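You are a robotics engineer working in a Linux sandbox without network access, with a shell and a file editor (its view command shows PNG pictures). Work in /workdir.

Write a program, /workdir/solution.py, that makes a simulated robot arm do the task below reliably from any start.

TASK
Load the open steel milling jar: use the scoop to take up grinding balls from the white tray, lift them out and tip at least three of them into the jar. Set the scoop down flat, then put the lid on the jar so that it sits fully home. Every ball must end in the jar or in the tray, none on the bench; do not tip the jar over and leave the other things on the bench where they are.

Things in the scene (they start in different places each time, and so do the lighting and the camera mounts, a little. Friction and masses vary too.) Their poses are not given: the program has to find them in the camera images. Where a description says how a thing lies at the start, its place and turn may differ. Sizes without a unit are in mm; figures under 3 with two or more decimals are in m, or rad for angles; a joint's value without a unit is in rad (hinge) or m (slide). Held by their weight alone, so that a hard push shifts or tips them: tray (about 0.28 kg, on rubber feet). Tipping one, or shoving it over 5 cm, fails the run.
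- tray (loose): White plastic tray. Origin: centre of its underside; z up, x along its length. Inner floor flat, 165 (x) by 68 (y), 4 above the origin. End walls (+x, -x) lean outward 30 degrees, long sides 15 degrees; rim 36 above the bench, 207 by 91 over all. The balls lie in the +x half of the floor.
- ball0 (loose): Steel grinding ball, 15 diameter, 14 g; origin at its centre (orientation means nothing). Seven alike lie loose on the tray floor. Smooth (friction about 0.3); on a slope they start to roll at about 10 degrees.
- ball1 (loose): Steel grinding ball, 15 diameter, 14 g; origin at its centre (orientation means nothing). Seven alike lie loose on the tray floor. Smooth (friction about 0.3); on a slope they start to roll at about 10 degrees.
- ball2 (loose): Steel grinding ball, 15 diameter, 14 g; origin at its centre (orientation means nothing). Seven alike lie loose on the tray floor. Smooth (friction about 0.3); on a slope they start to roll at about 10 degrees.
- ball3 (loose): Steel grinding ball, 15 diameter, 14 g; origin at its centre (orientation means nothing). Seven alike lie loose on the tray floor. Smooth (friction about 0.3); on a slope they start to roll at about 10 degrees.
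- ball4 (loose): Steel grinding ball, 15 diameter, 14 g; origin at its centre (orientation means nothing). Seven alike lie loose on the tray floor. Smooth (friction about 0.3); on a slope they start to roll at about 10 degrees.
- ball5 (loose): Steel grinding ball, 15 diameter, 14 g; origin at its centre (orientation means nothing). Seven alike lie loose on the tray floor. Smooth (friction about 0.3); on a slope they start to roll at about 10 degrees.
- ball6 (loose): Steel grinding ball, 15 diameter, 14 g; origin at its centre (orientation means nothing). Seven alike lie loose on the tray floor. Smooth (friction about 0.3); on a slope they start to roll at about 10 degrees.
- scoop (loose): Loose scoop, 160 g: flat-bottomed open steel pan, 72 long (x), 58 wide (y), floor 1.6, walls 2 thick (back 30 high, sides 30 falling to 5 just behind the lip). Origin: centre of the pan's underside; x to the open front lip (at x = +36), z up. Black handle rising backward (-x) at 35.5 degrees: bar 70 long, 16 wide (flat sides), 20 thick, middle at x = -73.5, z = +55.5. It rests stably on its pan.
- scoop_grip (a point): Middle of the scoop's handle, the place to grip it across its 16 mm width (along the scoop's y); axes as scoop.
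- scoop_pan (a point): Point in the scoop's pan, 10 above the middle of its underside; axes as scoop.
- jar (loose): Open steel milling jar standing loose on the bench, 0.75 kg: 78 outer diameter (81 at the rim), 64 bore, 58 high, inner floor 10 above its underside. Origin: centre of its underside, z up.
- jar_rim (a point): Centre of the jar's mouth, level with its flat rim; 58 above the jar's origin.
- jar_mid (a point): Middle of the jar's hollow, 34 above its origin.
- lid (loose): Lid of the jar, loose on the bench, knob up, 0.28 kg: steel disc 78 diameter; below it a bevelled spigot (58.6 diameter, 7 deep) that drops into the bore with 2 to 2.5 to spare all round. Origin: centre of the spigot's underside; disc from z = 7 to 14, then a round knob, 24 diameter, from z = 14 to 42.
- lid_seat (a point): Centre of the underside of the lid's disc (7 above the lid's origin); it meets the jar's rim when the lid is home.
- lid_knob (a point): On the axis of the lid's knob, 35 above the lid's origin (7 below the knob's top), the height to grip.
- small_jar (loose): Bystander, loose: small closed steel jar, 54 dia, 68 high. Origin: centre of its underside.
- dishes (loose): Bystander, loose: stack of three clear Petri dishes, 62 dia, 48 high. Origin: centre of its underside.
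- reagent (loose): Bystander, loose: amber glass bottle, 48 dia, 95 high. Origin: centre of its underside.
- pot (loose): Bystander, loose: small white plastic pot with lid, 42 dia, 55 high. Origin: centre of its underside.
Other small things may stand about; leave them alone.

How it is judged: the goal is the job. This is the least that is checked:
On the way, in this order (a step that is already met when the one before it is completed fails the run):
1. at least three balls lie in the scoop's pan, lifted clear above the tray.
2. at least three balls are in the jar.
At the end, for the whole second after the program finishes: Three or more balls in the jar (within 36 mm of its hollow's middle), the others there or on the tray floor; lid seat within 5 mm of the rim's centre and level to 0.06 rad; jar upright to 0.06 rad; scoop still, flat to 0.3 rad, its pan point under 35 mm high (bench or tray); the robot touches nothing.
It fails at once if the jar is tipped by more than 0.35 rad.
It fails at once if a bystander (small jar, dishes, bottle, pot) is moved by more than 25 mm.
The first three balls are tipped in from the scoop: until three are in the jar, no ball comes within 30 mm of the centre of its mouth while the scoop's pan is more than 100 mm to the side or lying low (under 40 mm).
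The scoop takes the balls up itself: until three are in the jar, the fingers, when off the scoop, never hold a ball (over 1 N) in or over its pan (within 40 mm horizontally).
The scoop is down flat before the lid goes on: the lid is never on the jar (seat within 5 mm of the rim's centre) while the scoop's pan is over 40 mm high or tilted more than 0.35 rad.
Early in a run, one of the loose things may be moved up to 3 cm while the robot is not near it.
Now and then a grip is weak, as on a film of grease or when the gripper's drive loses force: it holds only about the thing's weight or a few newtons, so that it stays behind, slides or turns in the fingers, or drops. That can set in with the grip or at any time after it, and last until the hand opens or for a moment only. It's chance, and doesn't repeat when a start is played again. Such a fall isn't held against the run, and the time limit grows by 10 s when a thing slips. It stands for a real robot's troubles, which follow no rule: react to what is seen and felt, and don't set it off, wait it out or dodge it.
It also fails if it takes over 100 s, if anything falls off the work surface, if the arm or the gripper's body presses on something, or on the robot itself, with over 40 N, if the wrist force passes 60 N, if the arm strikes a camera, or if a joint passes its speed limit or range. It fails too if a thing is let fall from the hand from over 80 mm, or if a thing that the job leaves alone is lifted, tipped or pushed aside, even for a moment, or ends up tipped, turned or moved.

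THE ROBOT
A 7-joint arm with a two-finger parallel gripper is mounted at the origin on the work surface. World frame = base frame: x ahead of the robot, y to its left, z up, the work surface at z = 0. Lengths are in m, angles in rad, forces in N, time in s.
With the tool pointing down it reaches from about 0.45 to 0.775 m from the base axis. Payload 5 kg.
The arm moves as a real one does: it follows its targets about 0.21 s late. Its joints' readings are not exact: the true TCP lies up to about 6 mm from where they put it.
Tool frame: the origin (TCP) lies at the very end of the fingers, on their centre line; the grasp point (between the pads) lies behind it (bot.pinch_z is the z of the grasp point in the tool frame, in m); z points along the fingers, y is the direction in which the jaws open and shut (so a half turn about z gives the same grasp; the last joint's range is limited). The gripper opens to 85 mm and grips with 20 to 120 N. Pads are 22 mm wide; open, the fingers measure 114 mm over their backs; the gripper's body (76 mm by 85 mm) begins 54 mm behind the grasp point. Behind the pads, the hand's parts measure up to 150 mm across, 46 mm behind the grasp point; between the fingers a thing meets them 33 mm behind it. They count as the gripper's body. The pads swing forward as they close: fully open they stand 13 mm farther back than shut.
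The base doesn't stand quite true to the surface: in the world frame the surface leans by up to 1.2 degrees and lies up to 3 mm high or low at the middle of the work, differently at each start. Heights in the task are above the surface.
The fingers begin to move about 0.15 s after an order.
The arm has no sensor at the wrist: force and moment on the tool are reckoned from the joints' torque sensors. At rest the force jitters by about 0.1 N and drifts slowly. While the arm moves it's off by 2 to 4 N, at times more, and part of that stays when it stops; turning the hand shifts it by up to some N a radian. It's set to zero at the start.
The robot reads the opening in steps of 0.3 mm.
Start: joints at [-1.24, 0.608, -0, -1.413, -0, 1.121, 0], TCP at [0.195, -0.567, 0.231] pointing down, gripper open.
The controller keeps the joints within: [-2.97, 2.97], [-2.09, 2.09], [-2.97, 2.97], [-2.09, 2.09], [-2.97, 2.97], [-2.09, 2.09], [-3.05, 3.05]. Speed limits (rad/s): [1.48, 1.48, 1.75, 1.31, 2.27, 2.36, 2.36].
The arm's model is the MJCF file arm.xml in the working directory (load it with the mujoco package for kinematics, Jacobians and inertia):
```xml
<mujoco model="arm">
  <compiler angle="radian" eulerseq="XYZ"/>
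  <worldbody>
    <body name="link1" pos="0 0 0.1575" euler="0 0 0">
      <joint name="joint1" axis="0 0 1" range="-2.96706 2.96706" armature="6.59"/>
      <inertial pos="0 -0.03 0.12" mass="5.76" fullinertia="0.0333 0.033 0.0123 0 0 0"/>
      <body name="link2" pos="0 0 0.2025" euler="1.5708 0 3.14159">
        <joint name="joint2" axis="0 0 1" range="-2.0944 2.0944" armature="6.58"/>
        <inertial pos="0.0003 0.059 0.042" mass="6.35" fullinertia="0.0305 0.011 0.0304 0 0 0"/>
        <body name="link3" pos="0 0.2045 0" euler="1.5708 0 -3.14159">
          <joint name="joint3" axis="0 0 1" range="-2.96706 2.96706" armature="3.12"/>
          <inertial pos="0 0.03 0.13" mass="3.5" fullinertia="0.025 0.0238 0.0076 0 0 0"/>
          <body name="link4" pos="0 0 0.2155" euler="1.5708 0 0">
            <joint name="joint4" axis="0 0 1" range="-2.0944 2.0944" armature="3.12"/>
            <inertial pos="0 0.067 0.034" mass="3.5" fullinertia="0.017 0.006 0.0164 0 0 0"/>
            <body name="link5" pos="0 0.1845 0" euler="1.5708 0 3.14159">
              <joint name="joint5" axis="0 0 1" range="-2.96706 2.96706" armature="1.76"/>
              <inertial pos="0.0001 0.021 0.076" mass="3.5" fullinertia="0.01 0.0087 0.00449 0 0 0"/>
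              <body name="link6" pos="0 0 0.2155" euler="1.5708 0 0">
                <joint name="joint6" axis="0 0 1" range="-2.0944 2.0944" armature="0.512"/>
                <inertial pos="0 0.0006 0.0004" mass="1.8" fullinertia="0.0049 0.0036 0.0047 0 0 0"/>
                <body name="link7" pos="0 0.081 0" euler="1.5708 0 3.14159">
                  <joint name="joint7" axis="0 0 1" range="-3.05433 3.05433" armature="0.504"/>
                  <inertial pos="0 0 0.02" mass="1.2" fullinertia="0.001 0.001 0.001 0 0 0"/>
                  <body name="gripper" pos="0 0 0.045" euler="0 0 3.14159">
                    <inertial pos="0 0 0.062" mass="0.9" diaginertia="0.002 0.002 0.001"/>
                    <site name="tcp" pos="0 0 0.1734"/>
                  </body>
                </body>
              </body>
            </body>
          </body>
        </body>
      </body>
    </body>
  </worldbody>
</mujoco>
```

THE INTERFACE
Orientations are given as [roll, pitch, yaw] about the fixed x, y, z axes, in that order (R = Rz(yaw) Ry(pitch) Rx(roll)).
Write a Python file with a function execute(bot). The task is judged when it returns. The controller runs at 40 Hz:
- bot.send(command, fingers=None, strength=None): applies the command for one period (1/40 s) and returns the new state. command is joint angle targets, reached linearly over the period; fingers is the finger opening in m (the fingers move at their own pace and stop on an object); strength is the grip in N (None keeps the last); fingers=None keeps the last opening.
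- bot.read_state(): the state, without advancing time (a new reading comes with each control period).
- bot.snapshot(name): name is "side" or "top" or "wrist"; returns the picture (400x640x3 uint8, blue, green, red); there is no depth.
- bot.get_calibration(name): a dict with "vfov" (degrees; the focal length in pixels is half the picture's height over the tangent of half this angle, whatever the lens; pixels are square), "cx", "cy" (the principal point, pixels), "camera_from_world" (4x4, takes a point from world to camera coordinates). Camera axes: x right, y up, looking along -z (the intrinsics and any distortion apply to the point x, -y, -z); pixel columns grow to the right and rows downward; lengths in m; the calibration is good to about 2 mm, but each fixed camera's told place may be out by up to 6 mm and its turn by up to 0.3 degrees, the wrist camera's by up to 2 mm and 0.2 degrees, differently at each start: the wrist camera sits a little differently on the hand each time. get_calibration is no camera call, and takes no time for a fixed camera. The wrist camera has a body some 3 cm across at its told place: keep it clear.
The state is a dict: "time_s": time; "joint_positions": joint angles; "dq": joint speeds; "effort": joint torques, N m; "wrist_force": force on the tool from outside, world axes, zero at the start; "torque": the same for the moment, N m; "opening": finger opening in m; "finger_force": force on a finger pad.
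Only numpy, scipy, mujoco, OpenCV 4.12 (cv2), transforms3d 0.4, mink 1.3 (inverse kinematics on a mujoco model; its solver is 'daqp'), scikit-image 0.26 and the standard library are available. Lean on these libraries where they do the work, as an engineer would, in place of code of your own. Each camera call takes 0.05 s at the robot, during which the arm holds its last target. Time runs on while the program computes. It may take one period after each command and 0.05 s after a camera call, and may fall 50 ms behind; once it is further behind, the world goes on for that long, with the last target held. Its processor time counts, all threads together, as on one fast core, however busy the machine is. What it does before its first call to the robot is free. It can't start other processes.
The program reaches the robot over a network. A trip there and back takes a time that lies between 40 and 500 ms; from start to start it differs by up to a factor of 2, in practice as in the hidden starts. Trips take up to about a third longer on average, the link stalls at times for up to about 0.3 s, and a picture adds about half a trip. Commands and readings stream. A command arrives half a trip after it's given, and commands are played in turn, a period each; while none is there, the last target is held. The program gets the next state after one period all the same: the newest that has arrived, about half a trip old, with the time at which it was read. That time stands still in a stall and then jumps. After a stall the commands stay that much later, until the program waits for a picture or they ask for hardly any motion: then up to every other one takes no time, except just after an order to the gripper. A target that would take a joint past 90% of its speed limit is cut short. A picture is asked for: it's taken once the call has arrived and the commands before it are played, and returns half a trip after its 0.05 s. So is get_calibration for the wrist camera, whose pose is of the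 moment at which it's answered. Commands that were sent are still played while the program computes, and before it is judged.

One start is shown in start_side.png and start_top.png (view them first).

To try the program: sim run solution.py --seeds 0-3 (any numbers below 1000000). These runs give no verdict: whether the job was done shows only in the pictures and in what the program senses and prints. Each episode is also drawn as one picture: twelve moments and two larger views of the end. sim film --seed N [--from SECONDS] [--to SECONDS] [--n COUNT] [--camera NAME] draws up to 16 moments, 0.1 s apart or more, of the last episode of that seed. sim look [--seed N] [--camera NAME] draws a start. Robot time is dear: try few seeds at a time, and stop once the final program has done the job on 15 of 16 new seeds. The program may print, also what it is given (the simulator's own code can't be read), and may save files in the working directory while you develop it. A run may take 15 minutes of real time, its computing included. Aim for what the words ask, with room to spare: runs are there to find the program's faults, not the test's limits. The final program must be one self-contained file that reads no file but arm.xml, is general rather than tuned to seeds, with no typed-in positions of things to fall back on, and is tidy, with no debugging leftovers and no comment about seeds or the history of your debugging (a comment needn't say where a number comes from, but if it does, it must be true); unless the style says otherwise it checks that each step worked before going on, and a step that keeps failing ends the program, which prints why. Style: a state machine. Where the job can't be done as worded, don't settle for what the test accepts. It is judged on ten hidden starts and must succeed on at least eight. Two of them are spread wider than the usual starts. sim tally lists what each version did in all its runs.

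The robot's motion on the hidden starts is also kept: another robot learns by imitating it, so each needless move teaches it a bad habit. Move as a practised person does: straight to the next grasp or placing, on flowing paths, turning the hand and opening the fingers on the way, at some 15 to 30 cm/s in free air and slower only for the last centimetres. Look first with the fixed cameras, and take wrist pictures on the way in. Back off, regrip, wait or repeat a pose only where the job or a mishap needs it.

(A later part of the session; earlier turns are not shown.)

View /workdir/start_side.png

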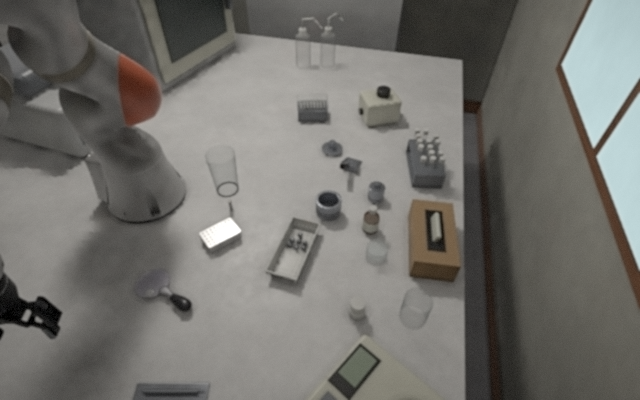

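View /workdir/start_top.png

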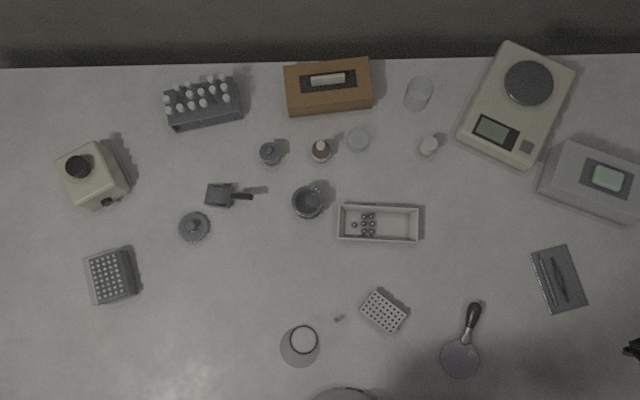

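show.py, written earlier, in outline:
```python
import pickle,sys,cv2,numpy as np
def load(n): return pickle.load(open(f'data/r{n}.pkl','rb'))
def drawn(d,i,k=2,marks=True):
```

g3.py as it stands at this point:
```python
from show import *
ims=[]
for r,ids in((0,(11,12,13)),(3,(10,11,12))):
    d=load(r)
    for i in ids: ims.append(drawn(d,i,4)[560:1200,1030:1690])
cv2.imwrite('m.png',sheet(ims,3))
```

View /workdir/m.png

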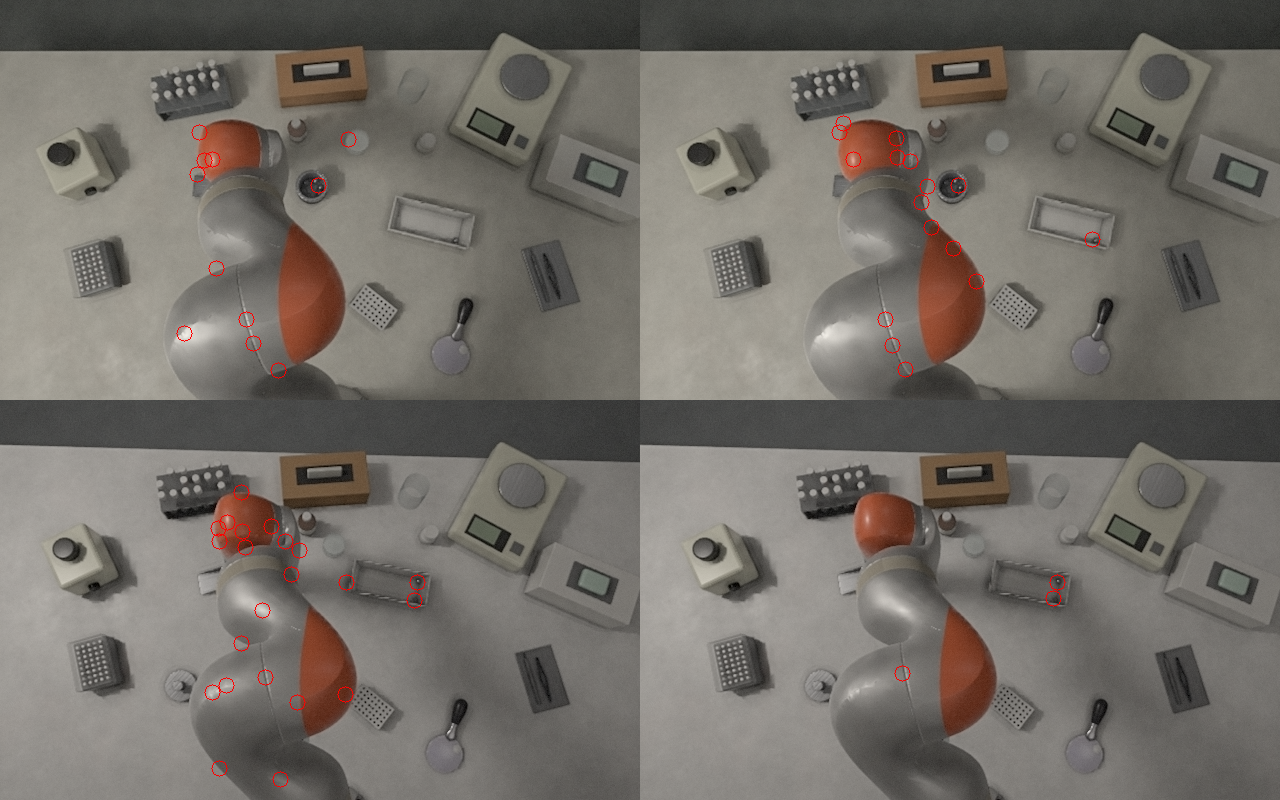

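```bash
cd /workdir; python plot.py 6 30 44; cp p.png p1.png; python plot.py 5 28 42; cp p.png p2.png; python plot.py 7 43 58;  python -c "
import cv2,numpy as np
f=lambda n:(lambda i:np.vstack([i[:190],i[380:760],i[950:]]))(cv2.imread(n))
cv2.imwrite('p.png',cv2.resize(np.vstack([f('p1.png'),f('p2.png'),f('p.png')]),None,fx=1,fy=.68,interpolation=cv2.INTER_AREA))"
cat > g3.py <<'E'
from show import *
ims=[]
for r in sys.argv[1:]:
    d=load(r)
    ids=sorted({n[0] for n in d['notes'] if n[1]=='LID' and n[0]>0})
    ids=ids[:1]+ids[-2:] if r!='7' else ids[:3]
    for i in ids: ims.append(drawn(d,i,4)[540:1180,1000:1660])
cv2.imwrite('m.png',sheet(ims,3))
E
python g3.py 4 6 7
```

View /workdir/p.png

View /workdir/m.png

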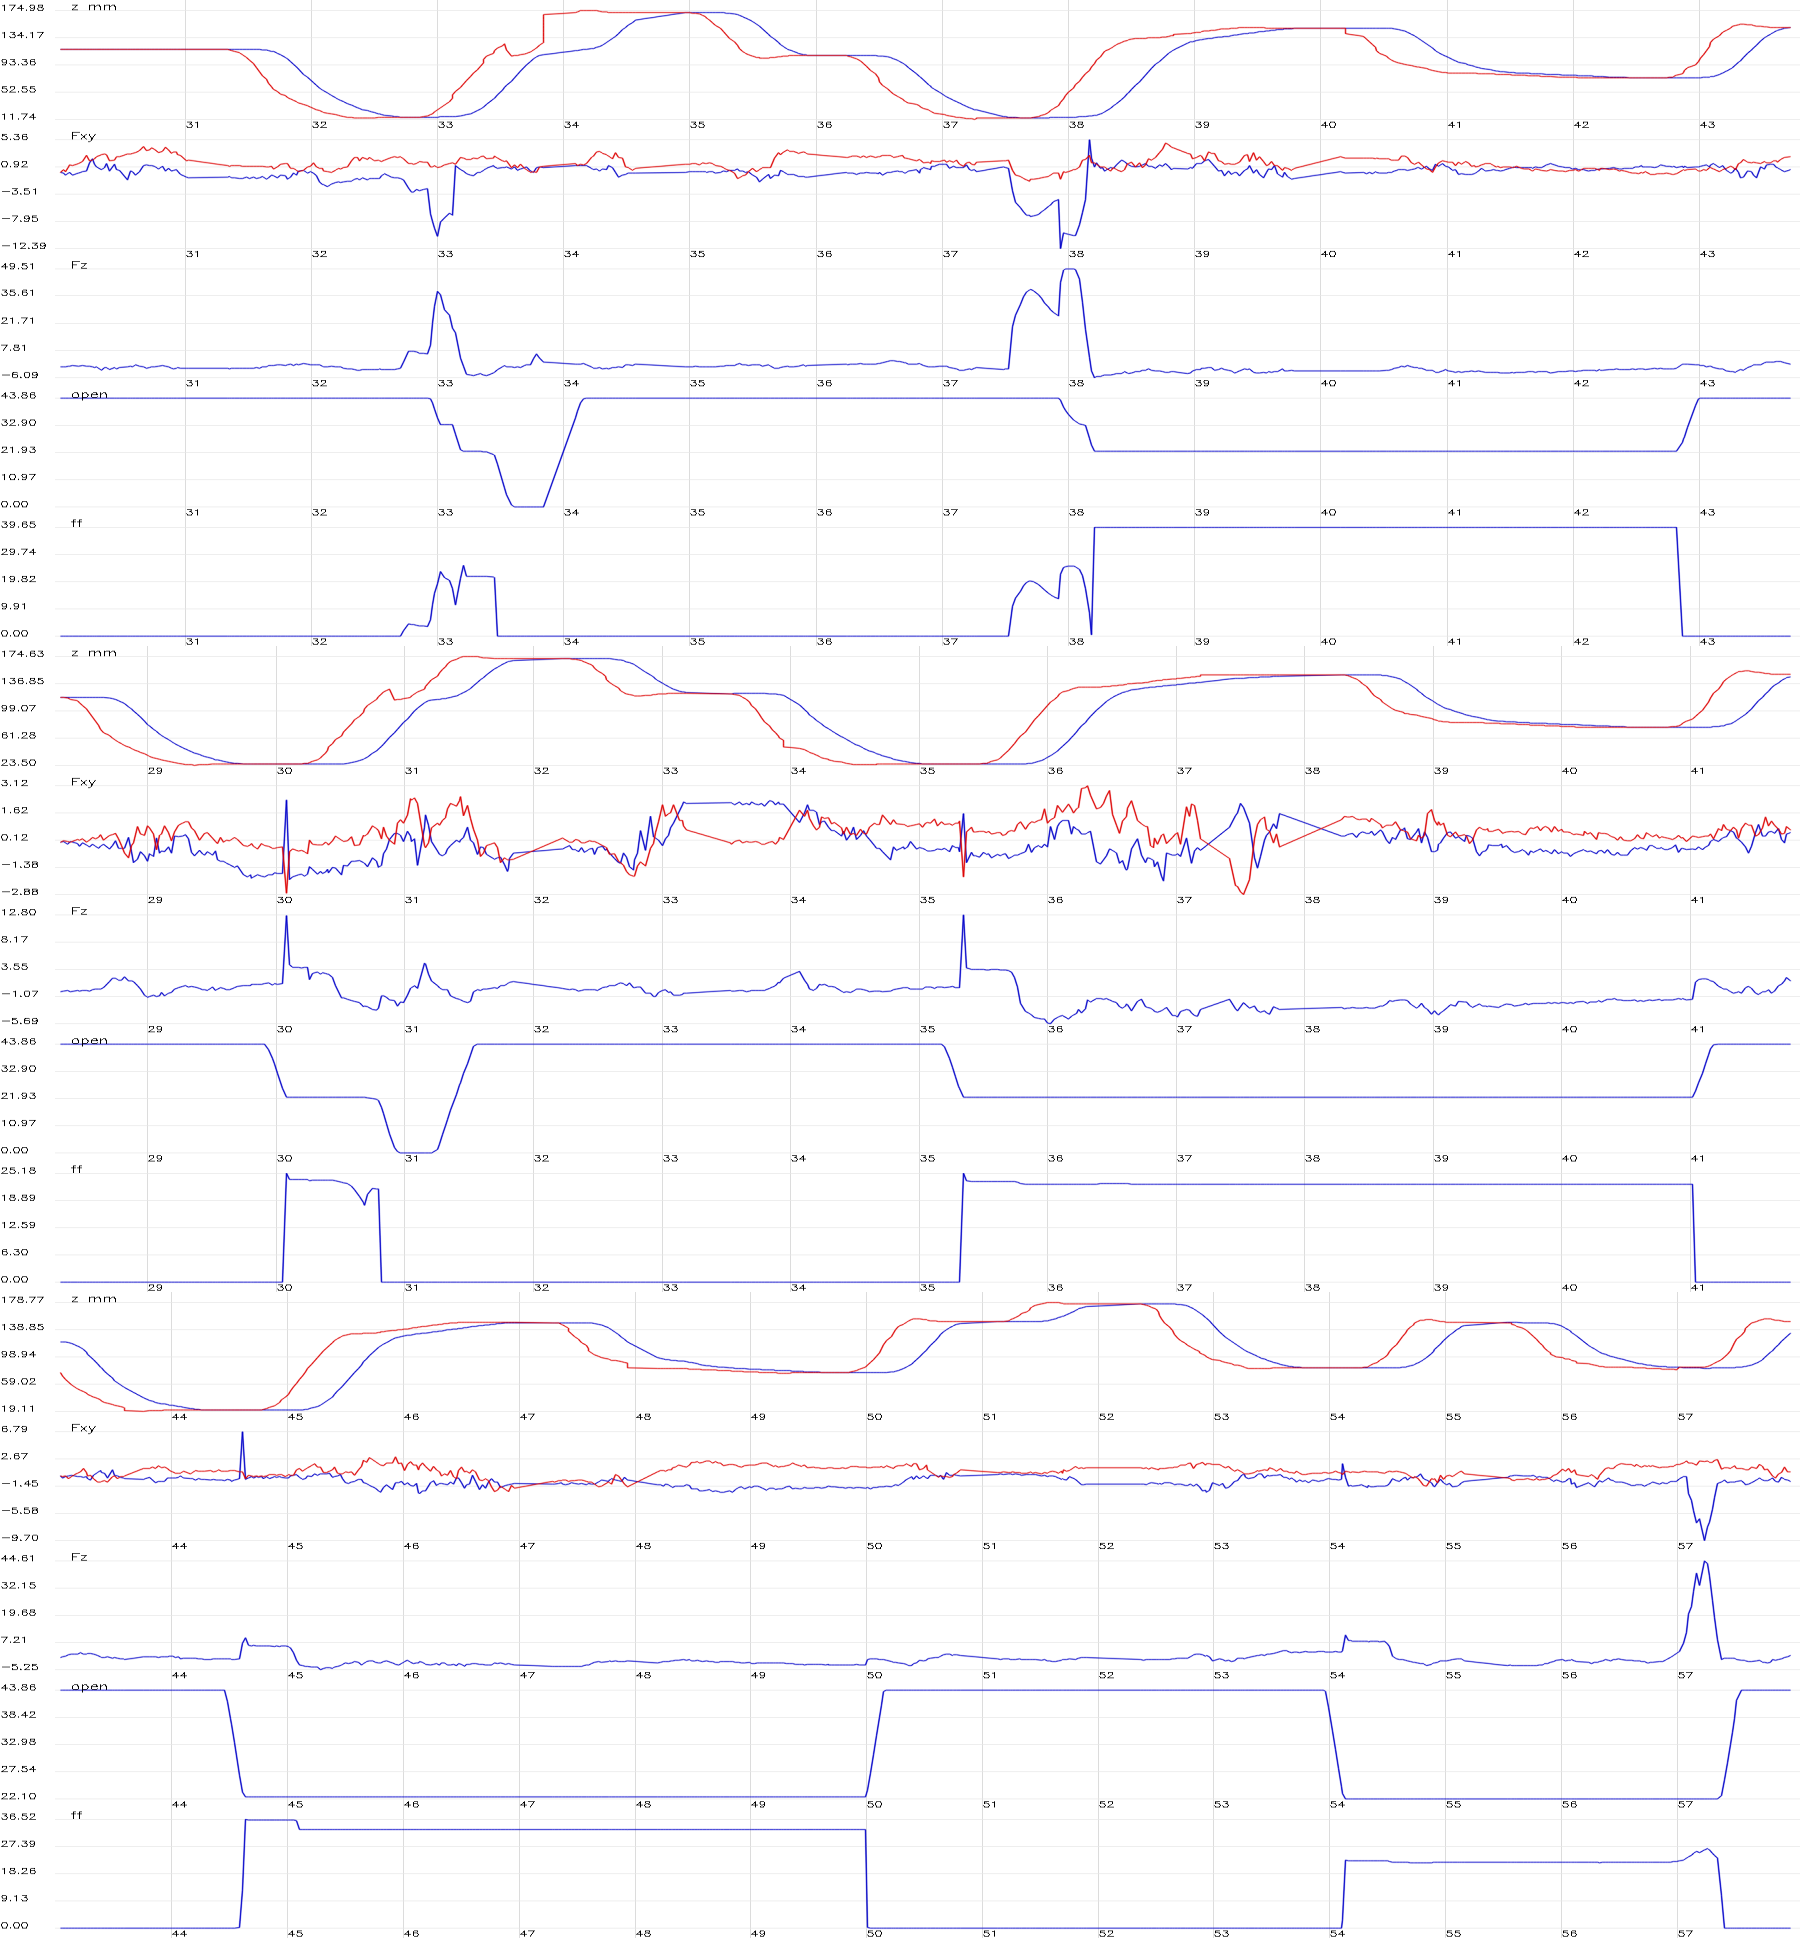

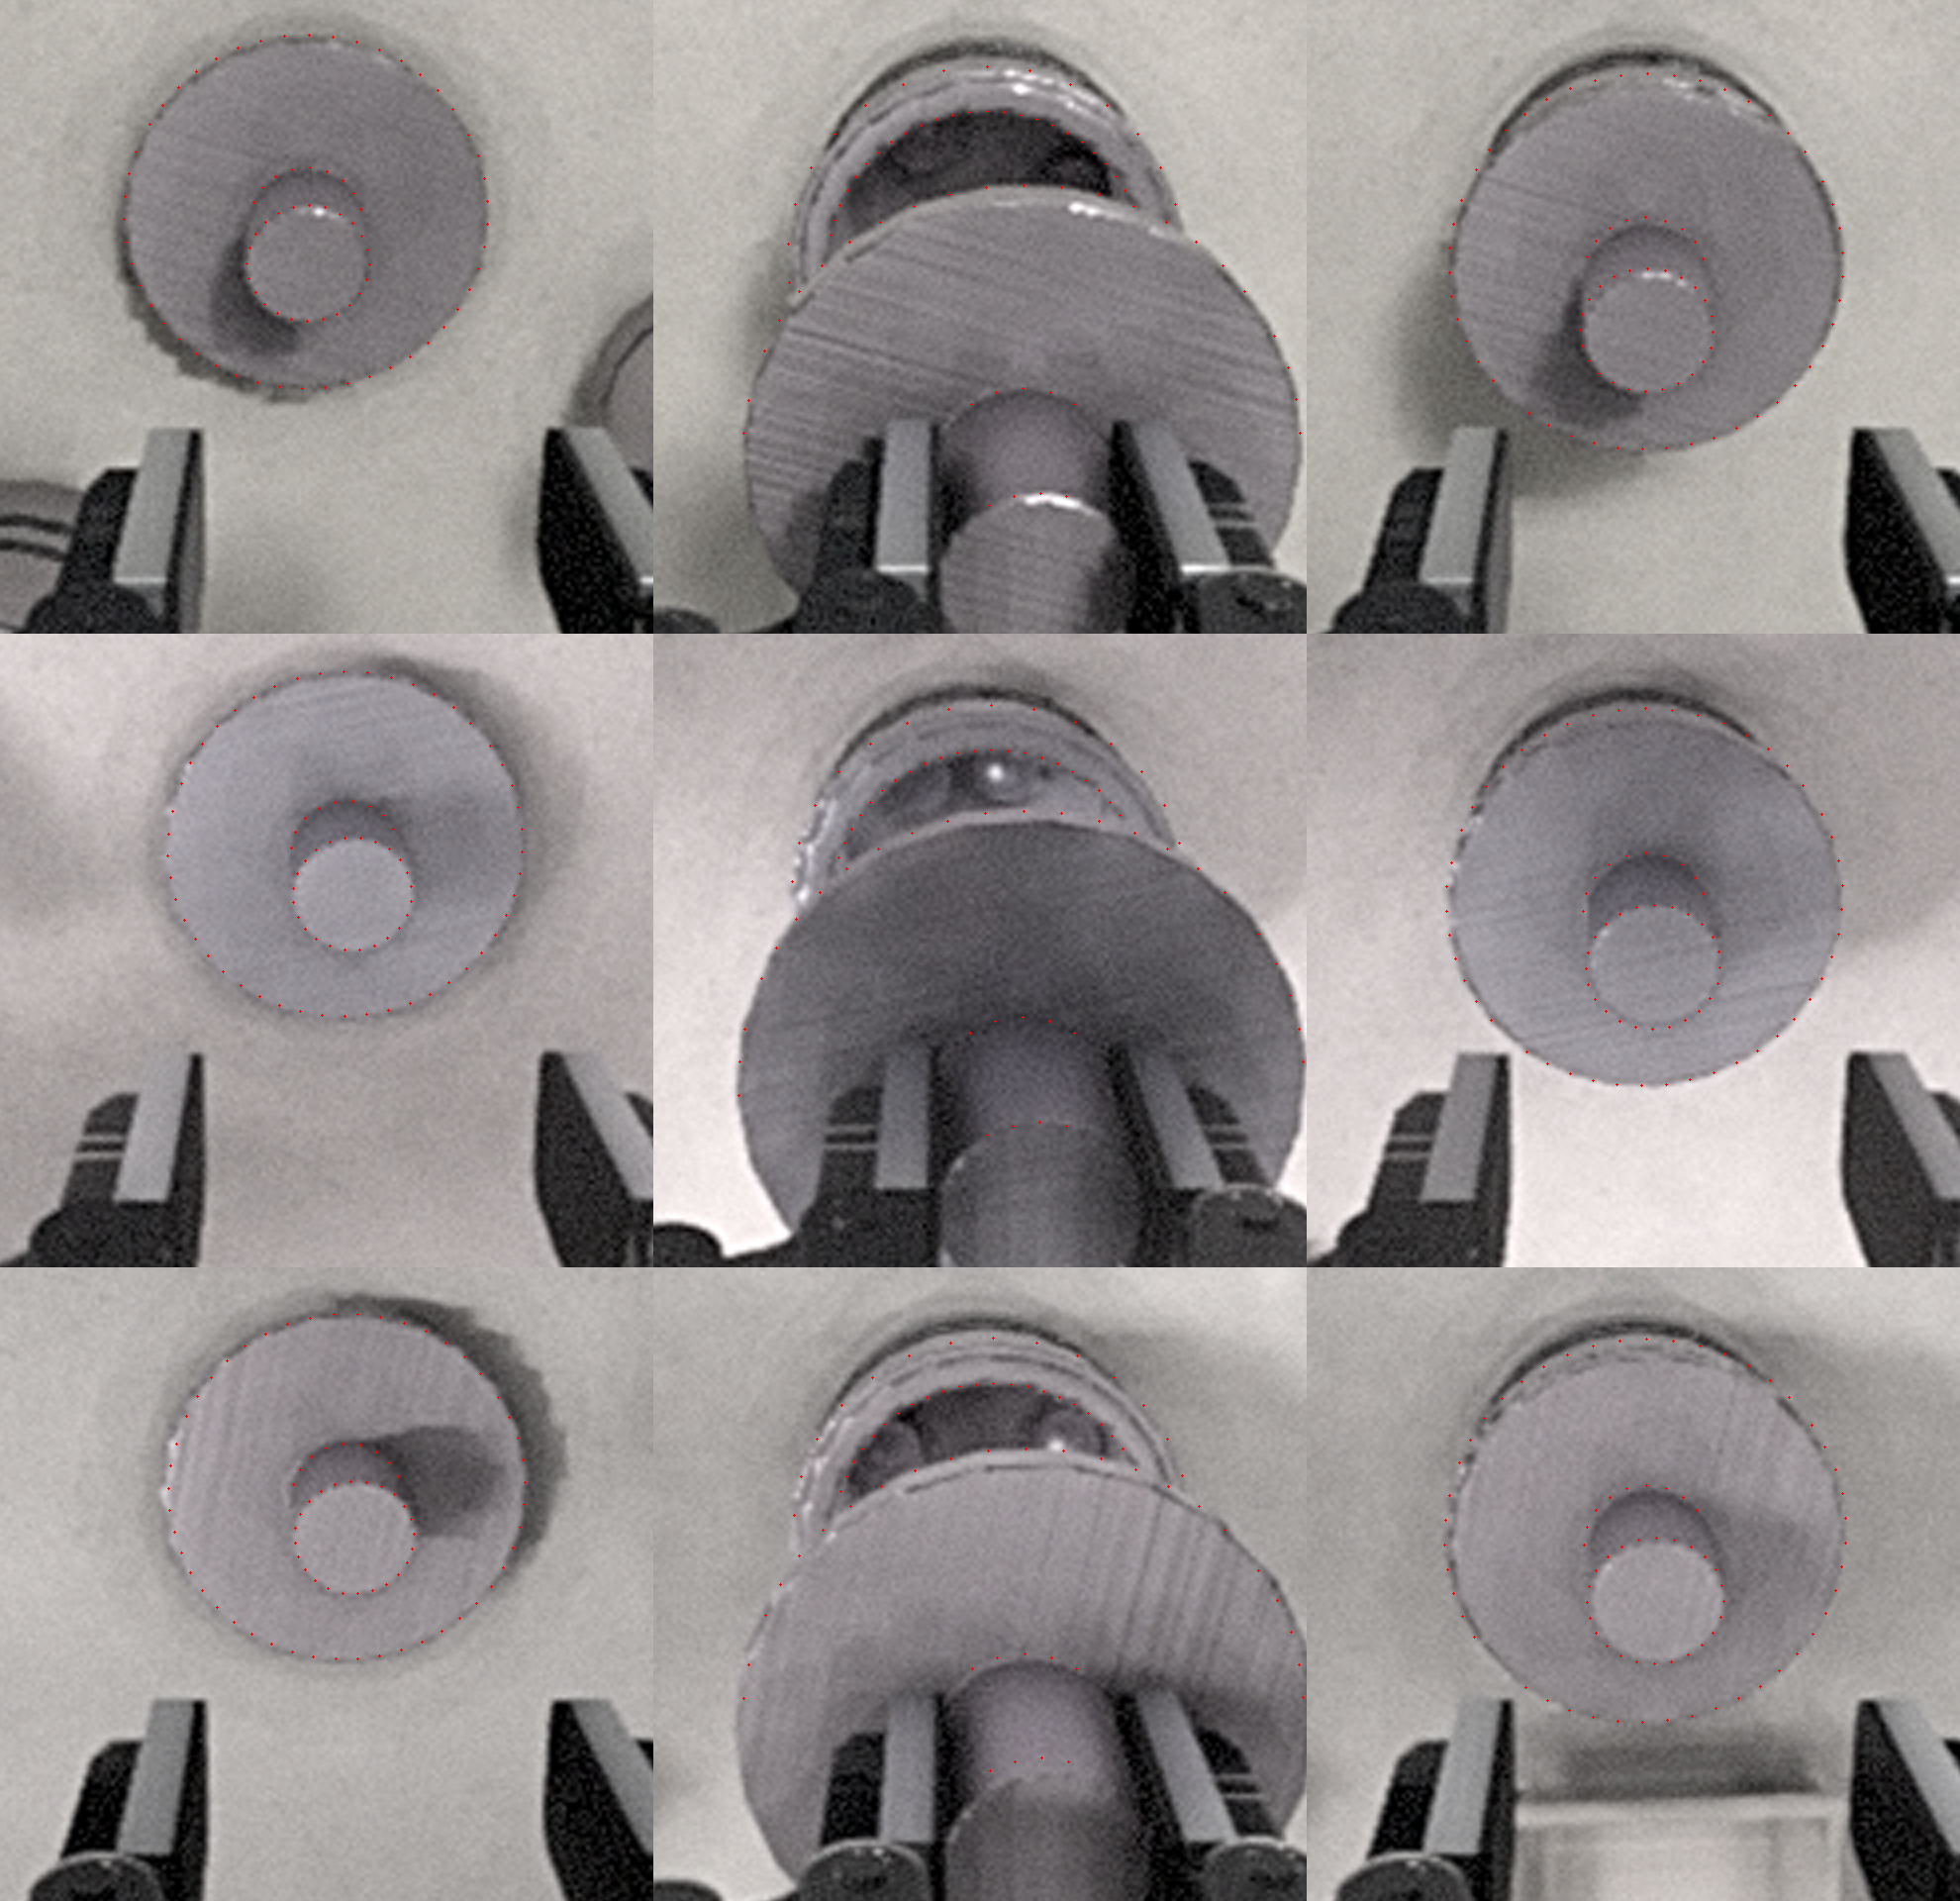

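```bash
cd /workdir; sim film --seed 5 --from 14.6 --to 16.9 --n 12 --camera wrist; sim film --seed 6 --from 8.5 --to 17.5 --n 16 --camera wrist; python plot.py 7 7 19
```

View /workdir/pics/part_3_5.png

View /workdir/pics/part_4_6.png

View /workdir/p.png

```text
picture: /workdir/pics/part_3_5.png
picture: /workdir/pics/part_4_6.png
```

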